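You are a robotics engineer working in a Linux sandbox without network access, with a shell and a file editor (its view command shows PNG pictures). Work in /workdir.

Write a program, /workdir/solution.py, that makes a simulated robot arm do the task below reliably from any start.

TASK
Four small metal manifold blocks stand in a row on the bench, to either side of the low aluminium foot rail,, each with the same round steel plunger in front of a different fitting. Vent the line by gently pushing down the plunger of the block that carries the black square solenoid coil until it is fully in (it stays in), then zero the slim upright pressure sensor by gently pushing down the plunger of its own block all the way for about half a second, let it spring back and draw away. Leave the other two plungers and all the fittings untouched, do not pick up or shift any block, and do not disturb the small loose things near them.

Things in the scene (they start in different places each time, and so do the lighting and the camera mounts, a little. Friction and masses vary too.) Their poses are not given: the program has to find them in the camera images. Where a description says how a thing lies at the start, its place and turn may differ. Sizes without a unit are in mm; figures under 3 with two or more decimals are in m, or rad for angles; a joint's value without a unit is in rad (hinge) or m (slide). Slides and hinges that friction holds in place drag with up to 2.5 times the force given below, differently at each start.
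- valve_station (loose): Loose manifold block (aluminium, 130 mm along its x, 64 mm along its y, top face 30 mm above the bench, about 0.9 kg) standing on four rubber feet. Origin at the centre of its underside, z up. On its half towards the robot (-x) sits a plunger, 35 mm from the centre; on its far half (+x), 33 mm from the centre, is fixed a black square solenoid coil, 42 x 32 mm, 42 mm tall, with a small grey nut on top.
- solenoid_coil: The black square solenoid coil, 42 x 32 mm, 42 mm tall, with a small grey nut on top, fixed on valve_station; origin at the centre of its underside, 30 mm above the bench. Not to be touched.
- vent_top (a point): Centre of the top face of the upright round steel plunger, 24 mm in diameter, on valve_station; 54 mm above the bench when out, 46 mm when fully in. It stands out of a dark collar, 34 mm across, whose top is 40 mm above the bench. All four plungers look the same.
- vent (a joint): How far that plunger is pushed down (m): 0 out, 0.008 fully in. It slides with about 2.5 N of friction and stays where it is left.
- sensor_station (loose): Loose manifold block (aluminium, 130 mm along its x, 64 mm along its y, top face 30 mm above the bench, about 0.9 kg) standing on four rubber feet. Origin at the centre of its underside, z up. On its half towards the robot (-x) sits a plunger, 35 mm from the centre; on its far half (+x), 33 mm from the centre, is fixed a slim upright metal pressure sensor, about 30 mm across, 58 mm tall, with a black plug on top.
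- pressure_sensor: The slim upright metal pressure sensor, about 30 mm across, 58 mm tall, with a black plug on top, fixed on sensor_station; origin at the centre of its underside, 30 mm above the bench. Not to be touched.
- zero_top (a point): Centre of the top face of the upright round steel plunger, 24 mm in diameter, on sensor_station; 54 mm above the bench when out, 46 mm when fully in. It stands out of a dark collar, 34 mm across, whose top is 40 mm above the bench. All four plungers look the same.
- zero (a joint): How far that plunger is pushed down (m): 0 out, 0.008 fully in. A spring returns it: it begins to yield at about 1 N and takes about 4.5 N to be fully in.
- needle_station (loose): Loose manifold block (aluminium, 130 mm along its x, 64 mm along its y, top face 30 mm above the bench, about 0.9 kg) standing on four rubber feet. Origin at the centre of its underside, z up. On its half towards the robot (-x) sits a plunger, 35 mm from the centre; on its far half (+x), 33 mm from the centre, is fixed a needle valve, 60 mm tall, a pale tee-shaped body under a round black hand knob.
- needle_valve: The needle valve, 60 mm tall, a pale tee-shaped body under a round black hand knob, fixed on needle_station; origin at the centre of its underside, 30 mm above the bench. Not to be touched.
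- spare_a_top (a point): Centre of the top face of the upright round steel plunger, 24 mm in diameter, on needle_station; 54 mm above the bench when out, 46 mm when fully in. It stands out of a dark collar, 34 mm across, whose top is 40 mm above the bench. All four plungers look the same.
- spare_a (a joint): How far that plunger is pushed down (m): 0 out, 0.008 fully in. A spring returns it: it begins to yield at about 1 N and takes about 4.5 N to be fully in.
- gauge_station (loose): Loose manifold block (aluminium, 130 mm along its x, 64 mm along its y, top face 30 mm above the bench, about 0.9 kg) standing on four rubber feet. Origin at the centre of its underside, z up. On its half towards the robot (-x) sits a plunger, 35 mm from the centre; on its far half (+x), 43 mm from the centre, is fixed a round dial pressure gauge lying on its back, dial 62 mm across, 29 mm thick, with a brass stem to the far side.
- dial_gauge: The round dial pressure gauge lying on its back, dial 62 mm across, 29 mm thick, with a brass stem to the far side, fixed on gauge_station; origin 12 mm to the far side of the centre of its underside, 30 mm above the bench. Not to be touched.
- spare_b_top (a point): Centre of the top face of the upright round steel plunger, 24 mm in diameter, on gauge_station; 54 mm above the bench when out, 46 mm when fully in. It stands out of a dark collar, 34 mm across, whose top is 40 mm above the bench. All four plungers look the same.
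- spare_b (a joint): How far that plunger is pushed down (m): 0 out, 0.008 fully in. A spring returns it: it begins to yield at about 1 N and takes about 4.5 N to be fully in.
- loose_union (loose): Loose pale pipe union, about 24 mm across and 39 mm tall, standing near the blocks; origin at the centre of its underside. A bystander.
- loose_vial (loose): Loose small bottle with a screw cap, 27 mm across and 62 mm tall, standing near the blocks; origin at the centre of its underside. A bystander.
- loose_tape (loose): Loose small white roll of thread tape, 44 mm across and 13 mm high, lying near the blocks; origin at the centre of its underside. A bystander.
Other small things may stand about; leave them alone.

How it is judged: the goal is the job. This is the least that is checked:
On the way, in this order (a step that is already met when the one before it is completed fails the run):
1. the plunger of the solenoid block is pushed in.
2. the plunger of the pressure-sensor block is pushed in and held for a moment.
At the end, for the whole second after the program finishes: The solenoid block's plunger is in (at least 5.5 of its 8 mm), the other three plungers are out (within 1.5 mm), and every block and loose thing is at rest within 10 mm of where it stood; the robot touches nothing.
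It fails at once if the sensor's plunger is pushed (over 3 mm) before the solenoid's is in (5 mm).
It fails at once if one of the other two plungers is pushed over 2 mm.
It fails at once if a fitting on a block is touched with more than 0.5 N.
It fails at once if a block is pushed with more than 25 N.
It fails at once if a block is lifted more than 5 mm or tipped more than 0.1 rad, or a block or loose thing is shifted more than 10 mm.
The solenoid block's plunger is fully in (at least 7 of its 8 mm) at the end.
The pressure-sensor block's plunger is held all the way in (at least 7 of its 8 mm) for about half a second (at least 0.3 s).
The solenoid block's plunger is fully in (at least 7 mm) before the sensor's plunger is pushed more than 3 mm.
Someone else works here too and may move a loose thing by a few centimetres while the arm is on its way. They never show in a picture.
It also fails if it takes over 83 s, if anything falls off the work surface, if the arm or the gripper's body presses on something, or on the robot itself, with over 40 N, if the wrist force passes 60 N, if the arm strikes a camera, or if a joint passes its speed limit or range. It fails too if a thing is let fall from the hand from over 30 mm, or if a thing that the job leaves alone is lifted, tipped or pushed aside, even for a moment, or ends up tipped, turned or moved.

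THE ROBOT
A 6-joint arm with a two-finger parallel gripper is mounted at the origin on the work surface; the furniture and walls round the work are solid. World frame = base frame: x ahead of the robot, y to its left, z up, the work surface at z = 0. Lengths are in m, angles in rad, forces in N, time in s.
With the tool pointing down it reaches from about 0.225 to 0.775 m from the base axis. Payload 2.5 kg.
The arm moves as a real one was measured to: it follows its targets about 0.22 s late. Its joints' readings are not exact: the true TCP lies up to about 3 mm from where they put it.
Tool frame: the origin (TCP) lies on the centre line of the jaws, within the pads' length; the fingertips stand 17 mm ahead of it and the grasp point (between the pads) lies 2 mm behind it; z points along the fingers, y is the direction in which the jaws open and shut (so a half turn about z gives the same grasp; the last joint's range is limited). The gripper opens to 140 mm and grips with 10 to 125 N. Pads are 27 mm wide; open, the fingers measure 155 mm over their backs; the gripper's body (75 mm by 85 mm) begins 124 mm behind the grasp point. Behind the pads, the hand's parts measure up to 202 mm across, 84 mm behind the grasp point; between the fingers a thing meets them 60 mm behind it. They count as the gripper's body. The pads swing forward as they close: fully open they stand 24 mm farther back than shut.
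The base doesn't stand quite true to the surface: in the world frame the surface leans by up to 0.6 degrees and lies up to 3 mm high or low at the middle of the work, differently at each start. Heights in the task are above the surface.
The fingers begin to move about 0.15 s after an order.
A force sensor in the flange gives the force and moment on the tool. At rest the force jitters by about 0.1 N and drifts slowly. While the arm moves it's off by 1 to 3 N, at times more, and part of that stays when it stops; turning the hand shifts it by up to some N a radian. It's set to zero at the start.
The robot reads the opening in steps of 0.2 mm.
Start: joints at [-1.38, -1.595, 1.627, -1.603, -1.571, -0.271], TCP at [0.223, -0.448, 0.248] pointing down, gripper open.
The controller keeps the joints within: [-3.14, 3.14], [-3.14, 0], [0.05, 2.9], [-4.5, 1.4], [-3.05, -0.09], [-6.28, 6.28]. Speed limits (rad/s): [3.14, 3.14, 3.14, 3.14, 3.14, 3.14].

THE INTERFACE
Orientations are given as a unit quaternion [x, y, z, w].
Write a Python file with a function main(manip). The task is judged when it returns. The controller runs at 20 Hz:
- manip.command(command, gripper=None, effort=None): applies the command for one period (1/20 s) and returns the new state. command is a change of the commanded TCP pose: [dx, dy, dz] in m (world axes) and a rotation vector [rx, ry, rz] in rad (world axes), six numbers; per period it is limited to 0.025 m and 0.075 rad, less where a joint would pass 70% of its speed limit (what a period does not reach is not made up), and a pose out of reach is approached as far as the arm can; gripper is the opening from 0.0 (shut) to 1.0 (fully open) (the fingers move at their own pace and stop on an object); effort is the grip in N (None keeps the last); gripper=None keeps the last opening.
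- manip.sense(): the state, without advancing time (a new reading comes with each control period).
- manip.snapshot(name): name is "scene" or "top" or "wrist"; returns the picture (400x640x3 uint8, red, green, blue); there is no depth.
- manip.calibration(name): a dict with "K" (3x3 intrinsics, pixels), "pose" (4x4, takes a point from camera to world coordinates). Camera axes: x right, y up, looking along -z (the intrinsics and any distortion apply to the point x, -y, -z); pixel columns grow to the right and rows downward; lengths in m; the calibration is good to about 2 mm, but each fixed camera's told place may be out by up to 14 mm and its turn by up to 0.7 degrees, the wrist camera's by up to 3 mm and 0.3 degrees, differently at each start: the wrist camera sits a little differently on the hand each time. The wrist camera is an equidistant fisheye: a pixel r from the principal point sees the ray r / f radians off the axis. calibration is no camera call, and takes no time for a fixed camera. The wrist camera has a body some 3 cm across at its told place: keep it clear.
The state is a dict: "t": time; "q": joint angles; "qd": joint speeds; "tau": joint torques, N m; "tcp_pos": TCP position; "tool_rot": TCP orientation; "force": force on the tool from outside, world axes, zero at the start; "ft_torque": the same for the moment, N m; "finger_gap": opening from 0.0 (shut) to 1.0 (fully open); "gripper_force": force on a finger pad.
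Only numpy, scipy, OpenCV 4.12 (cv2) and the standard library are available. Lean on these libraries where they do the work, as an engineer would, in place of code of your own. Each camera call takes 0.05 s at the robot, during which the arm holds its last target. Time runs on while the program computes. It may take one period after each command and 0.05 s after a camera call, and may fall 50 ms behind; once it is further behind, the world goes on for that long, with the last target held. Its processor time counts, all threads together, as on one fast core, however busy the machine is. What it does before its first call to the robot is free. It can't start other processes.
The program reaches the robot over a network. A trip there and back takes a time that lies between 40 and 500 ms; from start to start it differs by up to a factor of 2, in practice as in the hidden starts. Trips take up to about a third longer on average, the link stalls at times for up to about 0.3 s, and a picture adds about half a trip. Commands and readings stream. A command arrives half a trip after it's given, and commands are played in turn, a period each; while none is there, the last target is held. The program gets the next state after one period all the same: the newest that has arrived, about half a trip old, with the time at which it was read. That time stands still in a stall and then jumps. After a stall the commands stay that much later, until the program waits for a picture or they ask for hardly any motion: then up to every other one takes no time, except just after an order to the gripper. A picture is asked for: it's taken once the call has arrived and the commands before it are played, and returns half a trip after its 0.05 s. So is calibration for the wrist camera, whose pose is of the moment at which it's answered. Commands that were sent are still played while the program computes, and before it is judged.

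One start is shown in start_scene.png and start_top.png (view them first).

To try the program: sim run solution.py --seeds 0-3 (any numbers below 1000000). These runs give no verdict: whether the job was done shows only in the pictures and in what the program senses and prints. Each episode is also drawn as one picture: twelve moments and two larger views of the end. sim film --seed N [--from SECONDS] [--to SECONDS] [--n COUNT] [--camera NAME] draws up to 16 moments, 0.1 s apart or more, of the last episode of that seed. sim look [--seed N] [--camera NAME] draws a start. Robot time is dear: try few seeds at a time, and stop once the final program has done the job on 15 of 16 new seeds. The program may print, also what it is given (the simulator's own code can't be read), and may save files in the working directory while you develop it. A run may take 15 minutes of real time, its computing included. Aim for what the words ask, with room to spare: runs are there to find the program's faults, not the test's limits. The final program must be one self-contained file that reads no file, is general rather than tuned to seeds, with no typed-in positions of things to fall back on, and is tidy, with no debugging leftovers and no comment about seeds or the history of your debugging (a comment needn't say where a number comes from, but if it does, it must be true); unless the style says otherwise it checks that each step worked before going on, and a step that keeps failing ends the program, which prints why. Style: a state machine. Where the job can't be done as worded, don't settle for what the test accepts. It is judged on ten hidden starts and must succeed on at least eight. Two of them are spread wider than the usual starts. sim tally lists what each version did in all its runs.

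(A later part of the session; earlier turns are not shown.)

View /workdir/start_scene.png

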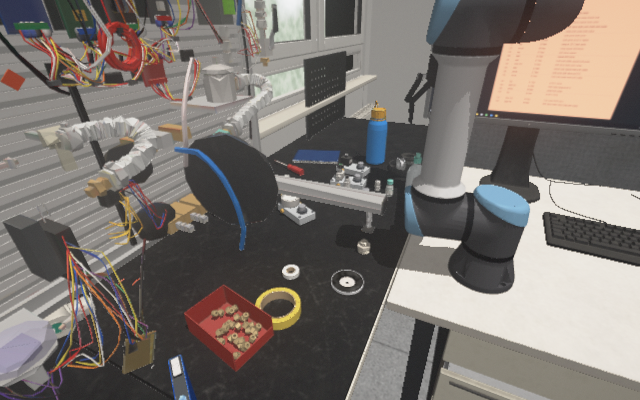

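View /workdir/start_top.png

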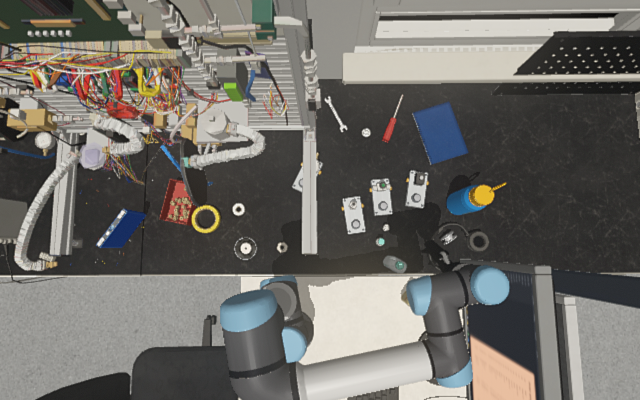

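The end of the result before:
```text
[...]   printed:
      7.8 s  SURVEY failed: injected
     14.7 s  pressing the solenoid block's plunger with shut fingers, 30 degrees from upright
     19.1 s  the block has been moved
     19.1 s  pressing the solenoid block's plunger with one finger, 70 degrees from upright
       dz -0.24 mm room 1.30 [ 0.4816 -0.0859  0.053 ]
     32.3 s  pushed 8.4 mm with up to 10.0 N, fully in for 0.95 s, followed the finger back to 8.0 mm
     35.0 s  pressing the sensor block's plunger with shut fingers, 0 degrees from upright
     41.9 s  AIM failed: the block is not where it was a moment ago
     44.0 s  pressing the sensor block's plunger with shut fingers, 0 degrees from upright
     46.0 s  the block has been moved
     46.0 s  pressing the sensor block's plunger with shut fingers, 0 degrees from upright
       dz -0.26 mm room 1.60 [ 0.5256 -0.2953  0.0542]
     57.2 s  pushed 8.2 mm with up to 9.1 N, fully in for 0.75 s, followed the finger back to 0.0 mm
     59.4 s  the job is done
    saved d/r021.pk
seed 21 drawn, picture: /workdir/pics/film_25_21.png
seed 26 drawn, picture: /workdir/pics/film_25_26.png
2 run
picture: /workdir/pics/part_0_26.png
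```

```bash
cd /workdir; sed -n '1,/^def plan_press/p' solution.py; awk 'length>100{print FILENAME": "FNR}' solution.py
```

View /workdir/pics/part_0_26.png

```text
"""Vent the line, then zero the pressure sensor, by pressing two of four plungers.

The wrist camera finds the blocks from both sides of the raised rail and tells them apart
by their fittings. For each plunger a planner picks a hand pose that keeps clear of
everything: the shut fingertips from above where there is room, otherwise one finger of the
open hand, slanted in under the rail. The press ends when the end stop is felt.

Units are m, rad, N and s, except in tables that are multiplied by MM.
"""
import functools
import itertools
from dataclasses import dataclass, field, replace
from enum import Enum, auto

import cv2
import numpy as np
from scipy.optimize import least_squares
from scipy.spatial.transform import Rotation

cv2.setNumThreads(1)

MM = 1e-3
PERIOD = 0.05
UP = np.array([0.0, 0.0, 1.0])
SHUT, OPEN = 0.0, 1.0

TOP_FACE = 30 * MM
PLUNGER_X = -35 * MM
PLUNGER_OUT = 54 * MM
STROKE = 8 * MM


class StepFailed(Exception):
    """A step did not have the result that it should have."""


# ---------------------------------------------------------------------------- geometry

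def frame(position=(0, 0, 0), rotation=None):
    pose = np.eye(4)
    pose[:3, 3] = position
    if rotation is not None:
        pose[:3, :3] = rotation.as_matrix()
    return pose


def shifted(pose, offset):
    moved = pose.copy()
    moved[..., :3, 3] += offset
    return moved


def transform(pose, points):
    """Apply one pose, or a stack of poses, to an (n, 3) array of points."""
    return points @ np.swapaxes(pose[..., :3, :3], -1, -2) + pose[..., None, :3, 3]


def lattice(*axes):
    return np.stack(np.meshgrid(*axes, indexing="ij"), -1).reshape(-1, len(axes))


def hand_rotation(lean, bearing, roll):
    """The hand leans from upright towards `bearing`; at roll 0 the camera is on its upper side."""
    return Rotation.from_euler("ZYZ", [bearing, lean - np.pi, -roll])


@dataclass
class Box:
    """An oriented box grown by `radius`; `berth` is the clearance wanted from it."""
    pose: np.ndarray
    half: np.ndarray
    berth: float = 0.0
    radius: float = 0.0

    @classmethod
    def between(cls, low, high, berth=0):
        """From two opposite corners, all in mm."""
        low, high = np.array(low) * MM, np.array(high) * MM
        return cls(frame((low + high) / 2), (high - low) / 2, berth * MM)

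    @classmethod
    def rod(cls, start, end, radius, berth):
        """A capsule, all in mm."""
        start, end = np.array(start) * MM, np.array(end) * MM
        turn = Rotation.align_vectors([end - start], [UP])[0]
        half = UP * np.linalg.norm(end - start) / 2
        return cls(frame((start + end) / 2, turn), half, berth * MM, radius * MM)

    def placed(self, pose):
        return replace(self, pose=pose @ self.pose)

    def local(self, points):
        return (points - self.pose[:3, 3]) @ self.pose[:3, :3]

    def distance(self, points):
        outside = np.maximum(np.abs(self.local(points)) - self.half, 0)
        return np.sqrt(np.einsum("...i,...i", outside, outside)) - self.radius

    def hides(self, eye, points, margin):
        """Whether the box, grown by `margin`, cuts the sight line to each point."""
        origin = self.local(eye)
        ray = self.local(points) - origin + 1e-12
        enter, leave = 0.0, 1.0
        for axis, half in enumerate(self.half + self.radius + margin):
            ends = (-half - origin[axis]) / ray[:, axis], (half - origin[axis]) / ray[:, axis]
            enter = np.maximum(enter, np.minimum(*ends))
            leave = np.minimum(leave, np.maximum(*ends))
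        return enter < leave

    def skin(self, spacing):
        """Points on the surface, at most `spacing` apart along each axis."""
        counts = np.ceil(2 * self.half / spacing).astype(int) + 1
        unit = lattice(*(np.linspace(-1, 1, n) for n in counts))
        return transform(self.pose, unit[np.abs(unit).max(1) == 1] * self.half)


# ---------------------------------------------------------------------------- the robot's shape

DH_D = (0.163, 0.0, 0.0, 0.134, 0.1, 0.1)
DH_A = (0.0, -0.425, -0.392, 0.0, 0.0, 0.0)
DH_ALPHA = (np.pi / 2, 0.0, 0.0, np.pi / 2, -np.pi / 2, 0.0)
BASE = frame(rotation=Rotation.from_euler("z", np.pi))
FLANGE_TO_TCP = frame((0, 0, 0.2269), Rotation.from_euler("z", -np.pi / 2))
JOINT_LOW = np.array([-2.9, -2.9, 0.3, -4.3, -2.85, -3.0])
JOINT_HIGH = np.array([2.9, -0.2, 2.65, 1.2, -0.3, 3.0])


def link_frames(q):
    """The base frame and the six link frames, for an (n, 6) array of joint angles."""
    frames = [np.broadcast_to(BASE, (len(q), 4, 4))]
    for angle, d, a, alpha in zip(q.T, DH_D, DH_A, DH_ALPHA):
        turn = np.tile(np.eye(4), (len(q), 1, 1))
        turn[:, :3, :3] = Rotation.from_euler("z", angle).as_matrix()
        frames.append(frames[-1] @ turn @ frame((a, 0, d), Rotation.from_euler("x", alpha)))
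    return frames


def tcp_poses(q):
    return link_frames(q)[-1] @ FLANGE_TO_TCP


def vertical_compliance(pose):
    """About how far the fingertip gives under an upward push (m/N), as seen in trial presses."""
    links = link_frames(joints_for(pose[None]))[:6]
    levers = np.array([np.cross(link[0, :3, 2], pose[:3, 3] - link[0, :3, 3])[2] for link in links])
    joints = levers ** 2 @ (0, 0.13, 0.13, 0.5, 1.2, 0)
    return (joints + 0.02 * pose[2, 1] ** 2) * MM


def joints_for(poses):
    """Elbow-up joint angles for an (n, 4, 4) stack of TCP poses; NaN where out of range."""
    flange = BASE @ poses @ np.linalg.inv(FLANGE_TO_TCP)
    x6, y6, z6, origin = (flange[:, :3, k] for k in range(4))
    wrist = origin - DH_D[5] * z6
    upper, fore = DH_A[1:3]
    with np.errstate(invalid="ignore"):
        q1 = np.arctan2(-wrist[:, 1], -wrist[:, 0]) - np.arcsin(DH_D[3] / np.hypot(*wrist.T[:2]))
        x1 = np.stack([np.cos(q1), np.sin(q1), 0 * q1], 1)
        z1 = np.cross(x1, UP)
        q5 = -np.arccos(np.vecdot(z6, z1))
        q6 = np.arctan2(np.vecdot(y6, z1), -np.vecdot(x6, z1))
        z4 = -np.sin(q6)[:, None] * x6 - np.cos(q6)[:, None] * y6
        tip = wrist - DH_D[4] * z4
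        u, v = np.vecdot(tip, x1), tip[:, 2] - DH_D[0]
        q3 = np.arccos((u * u + v * v - upper ** 2 - fore ** 2) / (2 * upper * fore))
        q2 = np.arctan2(v, u) - np.arctan2(fore * np.sin(q3), upper + fore * np.cos(q3))
        q4 = np.arctan2(np.vecdot(z4, x1), -z4[:, 2]) - q2 - q3
        middle = (JOINT_LOW + JOINT_HIGH) / 2
        q = (np.stack([q1, q2, q3, q4, q5, q6], 1) - middle + np.pi) % (2 * np.pi) + middle - np.pi
    q[~((q > JOINT_LOW) & (q < JOINT_HIGH)).all(1)] = np.nan
    return q


def finger_boxes(links):
    """Both fingers' boxes, from one finger's links: (y, z) ends, half thickness, half width."""
    boxes = []
    for (start, end, thickness, width), side in itertools.product(links, (1, -1)):
        start, end = (np.array([0, side * y, z]) * MM for y, z in (start, end))
        along = end - start
        turn = Rotation.from_euler("x", np.arctan2(-along[1], along[2]))
        half = np.array([width * MM, thickness * MM, np.linalg.norm(along) / 2])
        boxes.append(Box(frame((start + end) / 2, turn), half))
    return boxes


FINGERS = {  # the pads come first
    SHUT: finger_boxes([((3.75, 17), (3.75, -48), 3.75, 13.5), ((10, -10), (10, -55), 4, 10),
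                        ((9, -46), (13, -130), 9, 20), ((26, -54), (44, -128), 7, 14),
                        ((42, -124), (58, -148), 8, 14)]),
    OPEN: finger_boxes([((73.75, -7), (73.75, -72), 3.75, 13.5), ((80, -34), (80, -78), 4, 10),
                        ((82, -72), (26, -136), 9, 20), ((97, -79), (62, -160), 7, 14)]),
}
PALM = Box.between((-37.5, -42.5, -227), (37.5, 42.5, -126))
PAD_POINTS = {jaw: np.vstack([box.skin(np.array([14, 8, 3]) * MM) for box in boxes[:2]])
              for jaw, boxes in FINGERS.items()}
HAND_POINTS = {jaw: np.vstack([PAD_POINTS[jaw], PALM.skin(30 * MM)]
                              + [box.skin(np.array([20, 18, 12]) * MM) for box in boxes[2:]])
               for jaw, boxes in FINGERS.items()}
CAMERA_POINT = np.array([[79, 0, -207]]) * MM


def arm_spheres(frames):
    """(centres, radius) for the upper arm, forearm, wrist, and gripper body with camera."""
    origins = [link[:, :3, 3] for link in frames]
    tcp = frames[-1] @ FLANGE_TO_TCP
    aside = 0.138 * frames[1][:, :3, 2]
    upper = np.linspace(origins[1] + aside, origins[2] + aside, 8, axis=1)
    fore = np.linspace(origins[2], origins[3], 13, axis=1)
    wrist = np.stack([origins[3], (origins[3] + origins[4]) / 2, origins[4], origins[5]], 1)
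    body = transform(tcp, np.array([[0, 0, -0.26], [0, 0, -0.21], [0, 0, -0.15]]))
    camera = transform(tcp, CAMERA_POINT)
    return (upper, 0.06), (fore, 0.046), (wrist, 0.062), (body, 0.048), (camera, 0.025)


def room_around(points, radius, obstacles):
    """For each row of points, the least clearance from an obstacle, as a share of its berth."""
    room = np.full(len(points), 2.0)
    centres = points.mean(1)
    reach = np.linalg.norm(points - centres[:, None], axis=2).max(1) + radius
    for box in obstacles:
        near = box.distance(centres) - reach < 2 * box.berth
        if near.any():
            gap = box.distance(points[near]).min(1) - radius
            room[near] = np.minimum(room[near], gap / box.berth)
    return room


def robot_room(q, jaws, obstacles):
    """The whole robot's clearance from the obstacles and itself, as a share of what is wanted."""
    frames = link_frames(q)
    upper, fore, wrist, body, camera = arm_spheres(frames)
    tcp = frames[-1] @ FLANGE_TO_TCP
    rooms = [room_around(*part, obstacles) for part in (fore, wrist, body, camera)]
    rooms += [room_around(transform(tcp, HAND_POINTS[jaw]), 0, obstacles) for jaw in jaws]
    for (a, ra), (b, rb) in ((upper, wrist), (upper, body), (upper, camera),
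                             (fore, body), (fore, camera)):
        gap = np.linalg.norm(a[:, :, None] - b[:, None], axis=3).min((1, 2)) - ra - rb
        rooms.append(gap / (20 * MM))
    return np.min(rooms, 0)


# ---------------------------------------------------------------------------- the work cell

# The fixed furniture to keep out of, measured from the cameras' pictures; heights are above
# the bench.
BENCH = Box.between((-300, -900, -50), (900, 900, 0), berth=20)
RAIL = Box.between((275, -90, 80), (700, -41, 120), berth=8)
FURNITURE = [
    RAIL,
    Box.between((300, -82, 0), (335, -42, 80), berth=12),         # the rail's foot
    Box.between((650, -95, 80), (700, -42, 165), berth=15),       # the rail's bracket
    Box.between((690, -100, 0), (800, 900, 1200), berth=25),      # instrument panel
    Box.between((605, -115, 460), (700, 400, 1200), berth=25),    # pipework on the panel
    Box.between((570, 70, 400), (700, 220, 500), berth=25),       # shelf
    Box.between((420, 240, 100), (630, 330, 380), berth=25),      # hanging disc and tube
    Box.rod((600, 110, 455), (565, 45, 425), 25, berth=25),       # hose
    Box.rod((565, 45, 420), (535, 260, 375), 22, berth=25),
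    Box.between((-500, -700, 0), (250, -560, 700), berth=25),     # monitor
    Box.rod((455, -595, 0), (455, -595, 250), 48, berth=25),      # flask
    Box.rod((240, -352, 0), (240, -352, 145), 32, berth=25),      # bottles
    Box.rod((123, -401, 0), (123, -401, 170), 28, berth=25),
    Box.rod((0, 0, 0), (0, 0, 170), 85, berth=25),                # the robot's own base
]

BLOCK_BODY = Box.between((-65, -32, 0), (65, 32, 30), berth=10)
BLOCK_PORTS = Box.between((22, -42, 5), (42, 42, 26), berth=10)
COLLAR = Box.between((-52, -17, 30), (-18, 17, 40), berth=3)
PLUNGER = Box.between((-47, -12, 30), (-23, 12, 54), berth=14)
FITTINGS = {
    "solenoid": [Box.between((12, -18, 30), (54, 18, 80), berth=18)],
    "sensor": [Box.between((18, -15, 30), (48, 15, 90), berth=18)],
    "needle": [Box.between((16, -34, 30), (50, 34, 65), berth=18),
               Box.between((18, -15, 30), (48, 15, 92), berth=18)],
    "gauge": [Box.between((12, -31, 30), (74, 31, 60), berth=18),
              Box.between((74, -9, 35), (100, 9, 54), berth=18)],
}
LOOSE_HEIGHT, LOOSE_BERTH = 65 * MM, 25 * MM


@dataclass
class Block:
    place: np.ndarray  # x, y, z of the centre of the underside, and yaw
    kind: str = None

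    @property
    def pose(self):
        return frame(self.place[:3], Rotation.from_euler("z", self.place[3]))

    @property
    def plunger_top(self):
        return transform(self.pose, np.array([[PLUNGER_X, 0, PLUNGER_OUT]]))[0]

    def placed(self, boxes):
        pose = self.pose
        return [box.placed(pose) for box in boxes]

    def raised_parts(self):
        return self.placed([COLLAR, PLUNGER] + FITTINGS.get(self.kind, []))

    def all_parts(self):
        return self.placed([BLOCK_BODY, BLOCK_PORTS]) + self.raised_parts()


@dataclass
class Scene:
    blocks: dict
    loose: list = field(default_factory=list)

    def obstacles(self, target):
        """Everything to keep clear of, which is all but the plunger of the target block."""
        block = self.blocks[target]
        boxes = [box.placed(frame(UP * block.place[2])) for box in [BENCH] + FURNITURE]
        boxes += block.placed([BLOCK_BODY, BLOCK_PORTS, COLLAR] + FITTINGS[target])
        for other in self.blocks.values():
            if other is not block:
                boxes += other.all_parts()
        return boxes + self.loose


# ---------------------------------------------------------------------------- seeing

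PICTURE_SIZE = np.array([640, 400])


@dataclass
class Camera:
    intrinsics: np.ndarray
    mount: np.ndarray  # camera to tool

    def project(self, points, tcp=np.eye(4)):
        """Equidistant fisheye projection, with the tool at `tcp`."""
        pose = tcp @ self.mount
        ray = (points - pose[:3, 3]) @ pose[:3, :3] * (1, -1, -1)
        aside = np.hypot(ray[..., :1], ray[..., 1:2]) + 1e-12
        angles = ray[..., :2] * np.arctan2(aside, ray[..., 2:]) / aside
        return angles * np.diag(self.intrinsics)[:2] + self.intrinsics[:2, 2]


class Viewpoint:
    """What the wrist camera can see with the hand at a given pose."""

    def __init__(self, camera, tcp, jaw):
        self.camera, self.tcp = camera, tcp
        self.hand = [box.placed(tcp) for box in FINGERS[jaw] + [PALM]]

    @property
    def eye(self):
        return (self.tcp @ self.camera.mount)[:3, 3]

    def project(self, points):
        return self.camera.project(points, self.tcp)

    def sees(self, points, screens=()):
        """Whether each point is in the picture and not behind the hand, the rail or a screen."""
        pixels, eye = self.project(points), self.eye
        seen = ((pixels > 4) & (pixels < PICTURE_SIZE - 5)).all(1)
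        for boxes, margin in ((self.hand + [RAIL], 3 * MM), (screens, 1 * MM)):
            for box in boxes:
                seen[seen] = ~box.hides(eye, points[seen], margin)
        return seen


class View(Viewpoint):
    """A wrist picture."""

    def __init__(self, image, camera, tcp, jaw):
        super().__init__(camera, tcp, jaw)
< truncated lines 368-452 >
        miss, knee = misses(scaled), reach / 4
        robust = np.sign(miss) * knee * np.sqrt(np.log1p((miss / knee) ** 2))
        return np.r_[robust / EDGE_NOISE, scaled]

    best = np.zeros(len(start))
    for reach in reaches:
        middles, normals = middles_and_normals(project(start + best * spread))
        found, clear = find_edges(grey, middles, normals, reach)
        best = least_squares(residuals, best, max_nfev=10).x
    return start + best * spread, np.sum(np.abs(misses(best)) < 1)


def calibrate_mount(camera, view):
    """Correct the camera's place on the hand from the outline of the open pads."""
    def mounted(error):
        return replace(camera, mount=camera.mount @ frame(error[:3], Rotation.from_rotvec(error[3:])))

    error, found = fit_edges(view.grey, lambda error: mounted(error).project(PAD_OUTLINE),
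                             np.zeros(6), np.repeat([2 * MM, 0.002], 3), (8, 5, 3, 2))
    if found < 0.6 * len(PAD_OUTLINE):
        raise StepFailed("the fingertips are not where the wrist camera should see them")
    camera.mount = mounted(error).mount


@dataclass
class Fit:
    block: Block
    found: int = 0  # edges that confirm the block
    sure: int = 0   # edges that must show
    extra: int = 0  # edges that may show

    @property
    def quality(self):
        """About the share of the edges that were found, marked down when few are in view."""
        return self.found / (self.sure + self.extra / 2 + 12)


def outline_in_view(block, view):
    """The block's edges that must show from a viewpoint, and those that may show as well."""
    def pixels(edges):
        return view.project(transform(block.pose, edges))

    def unhidden(edges, screens):
        return edges[view.sees(transform(block.pose, edges.mean(1)), screens)]

    def near_half(ring):
        middles = transform(block.pose, ring.mean(1))
        return ring[(middles - middles.mean(0))[:, :2] @ (view.eye - block.plunger_top)[:2] > 0]

    # Where a side face shows, it may be as bright as the top, so its lower edge is used too.
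    middles, inwards = middles_and_normals(pixels(NEAR_RIM))
    side_width = np.vecdot(middles - pixels(BOTTOM_RIM).mean(1), inwards)
    top = np.concatenate([NEAR_RIM[side_width > 1.5], FAR_RIM[side_width <= 1.5], SCREWS])
    fitting = block.placed(FITTINGS.get(block.kind, []))
    sure = [unhidden(top, block.raised_parts()), unhidden(near_half(COLLAR_FOOT), fitting)]
    extra = [unhidden(BOTTOM_RIM[side_width > 6], []), unhidden(near_half(PLUNGER_RIM), fitting)]
    return np.concatenate(sure), np.concatenate(extra)


def fit_block(block, view, height_spread):
    """Adjust a block's place until its outline lies on the picture's edges."""
    sure, extra = outline_in_view(block, view)
    if len(sure) == 0:
        return Fit(block)
    edges = np.concatenate([sure, extra])
    place, found = fit_edges(view.grey,
                             lambda place: view.project(transform(Block(place).pose, edges)),
                             block.place, np.array([5 * MM, 5 * MM, height_spread, 0.1]),
                             (4, 2.5, 1.5))
    return Fit(Block(place, block.kind), found, len(sure), len(extra))


class Mosaic:
    """A level patch above the bench, each cell taken from the nearest view that shows it."""
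    CELL = 2 * MM

    def __init__(self, views, low, high, height, screens=()):
        xs, ys = (np.arange(a, b, self.CELL) for a, b in zip(low, high))
        points = lattice(xs, ys, [height])
        self.points = points.reshape(len(xs), len(ys), 3)
        shape = self.points.shape[:2]
        nearest = np.full(shape, np.inf)
        self.grey = np.zeros(shape, np.float32)
        self.slope = np.zeros(shape + (2,), np.float32)
        for view in views:
            grey = sample(view.grey, view.project(self.points))
            distance = np.linalg.norm(self.points - view.eye, axis=2)
            use = view.sees(points, screens).reshape(shape) & (distance < nearest)
            smooth = cv2.GaussianBlur(np.log(grey + 20), (0, 0), 0.9)
            self.slope[use] = np.dstack(np.gradient(smooth))[use]
            self.grey[use], nearest[use] = grey[use], distance[use]
        self.seen = np.isfinite(nearest)

    def block_candidates(self, yaws, count):
        """The `count` places that look most like a block's top face."""
        field_ = self.slope / np.hypot(np.linalg.norm(self.slope, axis=2, keepdims=True), 0.08)
        seen = self.seen.astype(np.float32)
        scores = np.array([self.outline_score(field_, seen, yaw) for yaw in yaws])
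        best, best_yaw = scores.max(0), yaws[scores.argmax(0)]
        blocks = []
        for _ in range(count):
            cell = np.unravel_index(best.argmax(), best.shape)
            centre = self.points[cell]
            blocks.append(Block(np.r_[centre - UP * TOP_FACE, best_yaw[cell]]))
            best[np.linalg.norm(self.points - centre, axis=2) < 20 * MM] = -1
        return blocks

    def outline_score(self, directions, seen, yaw):
        """How well a block's outline at this yaw, centred on each cell, matches the edges."""
        edges = transform(Block(np.r_[0, 0, 0, yaw]).pose, TOP_OUTLINE)[..., :2]
        middles, normals = middles_and_normals(edges)
        border = round(75 * MM / self.CELL)
        padded = np.pad(np.dstack([directions, seen]).transpose(2, 0, 1),
                        ((0, 0), (border, border), (border, border)))
        match, weight = np.zeros((2,) + seen.shape, np.float32)
        rows, columns = seen.shape
        cells = np.round(middles / self.CELL).astype(int) + border
        for (i, j), (nx, ny) in zip(cells, -normals.astype(np.float32)):
            window = padded[:, i:i + rows, j:j + columns]
            match += nx * window[0] + ny * window[1]
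            weight += window[2]
        return match / (weight + 30)

    def bright_things(self):
        """Keep-out boxes round whatever stands out from the dark bench."""
        typical = np.median(self.grey[self.seen])
        filled = np.where(self.seen, self.grey, 255).astype(np.uint8)
        glare = cv2.morphologyEx(filled, cv2.MORPH_OPEN, np.ones((51, 51), np.uint8))
        bench = np.clip(glare, typical, 2 * typical)
        bright = (self.seen & (self.grey > 1.4 * bench + 20)).astype(np.uint8)
        bright = cv2.morphologyEx(bright, cv2.MORPH_OPEN, np.ones((3, 3), np.uint8))
        count, labels = cv2.connectedComponents(bright)
        boxes = []
        for label in range(1, count):
            centre, size, angle = cv2.minAreaRect(self.points[labels == label, :2].astype(np.float32))
            pose = frame((*centre, LOOSE_HEIGHT / 2), Rotation.from_euler("z", angle, degrees=True))
            boxes.append(Box(pose, np.r_[size, LOOSE_HEIGHT] / 2, LOOSE_BERTH))
        return boxes


WORK_LOW, WORK_HIGH = (0.28, -0.60), (0.80, 0.34)
NEIGHBOURHOOD = 0.18
LEAST_QUALITY = 0.45


def fit_in_best_view(block, views):
    """The block as placed by the view that shows it best, and the best quality of any view."""
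    fits = [fit_block(block, view, height_spread=2 * MM) for view in views]
    worth = [fit.quality * fit.found / np.linalg.norm(view.eye - block.place[:3]) ** 2
             for fit, view in zip(fits, views)]
    return fits[np.argmax(worth)].block, max(fit.quality for fit in fits)


def find_blocks(views):
    mosaic = Mosaic(views, WORK_LOW, WORK_HIGH, TOP_FACE)
    guesses = mosaic.block_candidates(np.radians(np.arange(-68, 69, 4)), 7)
    fits = [fit_in_best_view(guess, views) for guess in guesses]
    blocks = []
    for block, quality in sorted(fits, key=lambda fit: -fit[1]):
        gaps = [np.linalg.norm((block.place - other.place)[:2]) for other in blocks]
        if quality > LEAST_QUALITY and min(gaps, default=1) > 55 * MM:
            blocks.append(block)
    if len(blocks) < len(FITTINGS):
        raise StepFailed(f"found only {len(blocks)} of the four blocks")
    return blocks[:len(FITTINGS)]


def fitting_evidence(block, views):
    """For each kind of fitting, from -1 to 1: seen to be absent, not seen, seen to be there."""
    def colours(xy, z):
        points = transform(block.pose, np.c_[xy, np.full(len(xy), z)] * MM)
        for view in sorted(views, key=lambda view: np.linalg.norm(view.eye - points[0])):
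            seen = view.sees(points)
            if seen.mean() > 0.35:
                return sample(view.colour, view.project(points)[None])[0][seen].T + 1
        return None

    evidence = dict.fromkeys(FITTINGS, 0.0)
    face = colours(lattice(np.linspace(-60, 5, 12), (-25, -21, 21, 25)), 30)
    coil = colours(lattice((15, 17, 19, 28, 38, 47, 49, 51), (-13, -11, -9, 0, 9, 11, 13)), 32)
    if face is not None and coil is not None:  # the coil is dark right into its corners
        evidence["solenoid"] = (0.6 - coil.mean() / np.percentile(face.mean(0), 85)) / 0.15
    knob = colours(lattice(np.linspace(28, 38, 5), np.linspace(-5, 5, 5)), 89)
    if knob is not None:  # the needle valve's knob has a green centre
        red, green, blue = knob
        evidence["needle"] = (np.percentile(1 - np.maximum(red, blue) / green, 80) - 0.13) / 0.1
    stem = colours(lattice(np.linspace(78, 92, 6), np.linspace(-4, 4, 5)), 44)
    if stem is not None:  # the gauge's stem is brass
        red, green, blue = stem
        evidence["gauge"] = (np.percentile((red - blue) / (red + 40), 60) - 0.16) / 0.1
    return {kind: np.clip(value, -1, 1) for kind, value in evidence.items()}


def identify(blocks, views, targets):
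    """Name the blocks; the sensor's is the one that carries none of the other three fittings."""
    evidence = [fitting_evidence(block, views) for block in blocks]
    ranked = sorted(((sum(seen[kind] for seen, kind in zip(evidence, kinds)), kinds)
                     for kinds in itertools.permutations(FITTINGS)), reverse=True)
    score, kinds = ranked[0]
    rival = max(other_score for other_score, other in ranked
                if any(other.index(target) != kinds.index(target) for target in targets))
    if score - rival < 0.7:
        raise StepFailed("the fittings cannot be told apart")
    return {kind: fit_in_best_view(replace(block, kind=kind), views)[0]
            for block, kind in zip(blocks, kinds)}


def track_block(block, view):
    """The best fit of a block in one view, allowing for its having been moved."""
    centre = block.place[:2]
    mosaic = Mosaic([view], centre - 0.14, centre + 0.14, block.place[2] + TOP_FACE)
    guesses = mosaic.block_candidates(block.place[3] + np.radians(np.arange(-24, 25, 3)), 3)
    places = [block.place] + [guess.place for guess in guesses
                              if np.linalg.norm(guess.place[:2] - centre) < 60 * MM]
    fits = [fit_block(Block(place, block.kind), view, 2 * MM) for place in places]
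    best = max(fits, key=lambda fit: fit.quality * fit.found)
    return fit_block(best.block, view, 2 * MM)


def updated_neighbour(block, view):
    """The block at its new place if the view plainly shows that it was moved."""
    if fit_block(block, view, 2 * MM).quality > LEAST_QUALITY:
        return block
    fit = track_block(block, view)
    return fit.block if fit.quality > 0.7 and fit.found > 50 else block


def find_loose_things(blocks, views, low=WORK_LOW, high=WORK_HIGH):
    known = FURNITURE + [box for block in blocks.values() for box in block.all_parts()]
    screens = [replace(box, radius=box.radius + 4 * MM) for box in known]
    return Mosaic(views, low, high, 0.0, screens).bright_things()


def is_near_and_seen(box, spot, view):
    centre = box.pose[:3, 3] * (1, 1, 0)
    return np.abs(centre - spot).max() < NEIGHBOURHOOD and view.sees(centre[None])[0]


# ---------------------------------------------------------------------------- planning

HOVER = 4 * MM        # the fingertip's height over the plunger before the press
BACK_OFF = 50 * MM    # the straight last leg, along the fingers
ENTRY_HEIGHT = 0.16   # a fingertip this high is above the rail and the fittings
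LEAST_ROOM = 0.45


@dataclass
class Press:
    """A way to press a plunger: the jaw opening and the hand's pose at first touch."""
    jaw: float
    lean: int  # degrees from upright
    grip: np.ndarray  # the TCP pose, with its position taken from the plunger's top centre
    cost: float

    def touch(self, block):
        return shifted(self.grip, block.plunger_top)

    def waypoints(self, block):
        """The TCP poses of entry, stand-off, hover and the plunger fully in."""
        touch = self.touch(block)
        hover = shifted(touch, UP * HOVER)
        standoff = shifted(hover, -BACK_OFF * touch[:3, 2])
        rise = ENTRY_HEIGHT - PLUNGER_OUT - HOVER + BACK_OFF * touch[2, 2]
        entry = shifted(standoff, rise * (UP - 0.5 * touch[:3, 2] * (1, 1, 0)))
        return np.array([entry, standoff, hover, shifted(touch, -UP * STROKE)])


def press_options():
    """Every way to press that is considered, the plainest first."""
    quarter = np.pi / 2
    shut = itertools.product([SHUT], range(0, 51, 10), quarter * np.arange(4))
    single = itertools.product([OPEN], range(30, 81, 5), (quarter, -quarter))
    options = []
    for (jaw, lean, roll), bearing in itertools.product(itertools.chain(shut, single),
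                                                        np.radians(np.arange(0, 360, 15))):
        if (lean == 0 and roll != 0) or (lean > 0 and np.cos(bearing) > 0.51):
            continue
        rotation = hand_rotation(np.radians(lean), bearing, roll)
        pads = rotation.apply(PAD_POINTS[jaw])
        lowest = pads[pads[:, 2] < pads[:, 2].min() + 1e-6].mean(0)
        camera_turn = 1 - rotation.as_matrix()[0, 0]
        for offset in (0, 4, 7.5) if lean else (0,):
            spot = offset * MM * np.array([np.cos(bearing), np.sin(bearing), 0])
            cost = 0.003 * lean + 0.02 * offset + 0.15 * jaw + 0.05 * camera_turn
            options.append(Press(jaw, lean, frame(spot - lowest, rotation), cost))
    return sorted(options, key=lambda option: option.cost)


PRESS_OPTIONS = press_options()


def press_room(presses, block, obstacles, needed):
    """The room along each press's way in; the check is cut short once it is below `needed`."""
    waypoints = np.array([press.waypoints(block) for press in presses])
    jaws = np.array([press.jaw for press in presses])
    room = np.full(len(presses), 2.0)
    for stage in (2, 3, 1, 0, 1.5, 1.75, 1.25, 0.75, 0.5, 0.25):
        leg = min(int(stage), 2)
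        poses = waypoints[:, leg] + (stage - leg) * (waypoints[:, leg + 1] - waypoints[:, leg])
        q = joints_for(poses)
        room[np.isnan(q[:, 0])] = -np.inf
        for jaw in (SHUT, OPEN):
            rows = (jaws == jaw) & (room > needed)
            if rows.any():
                shapes = (SHUT, OPEN) if stage == 0 else (jaw,)
                room[rows] = np.minimum(room[rows], robot_room(q[rows], shapes, obstacles))
    return room


def plan_press(scene, target):
solution.py: 468
solution.py: 587
```

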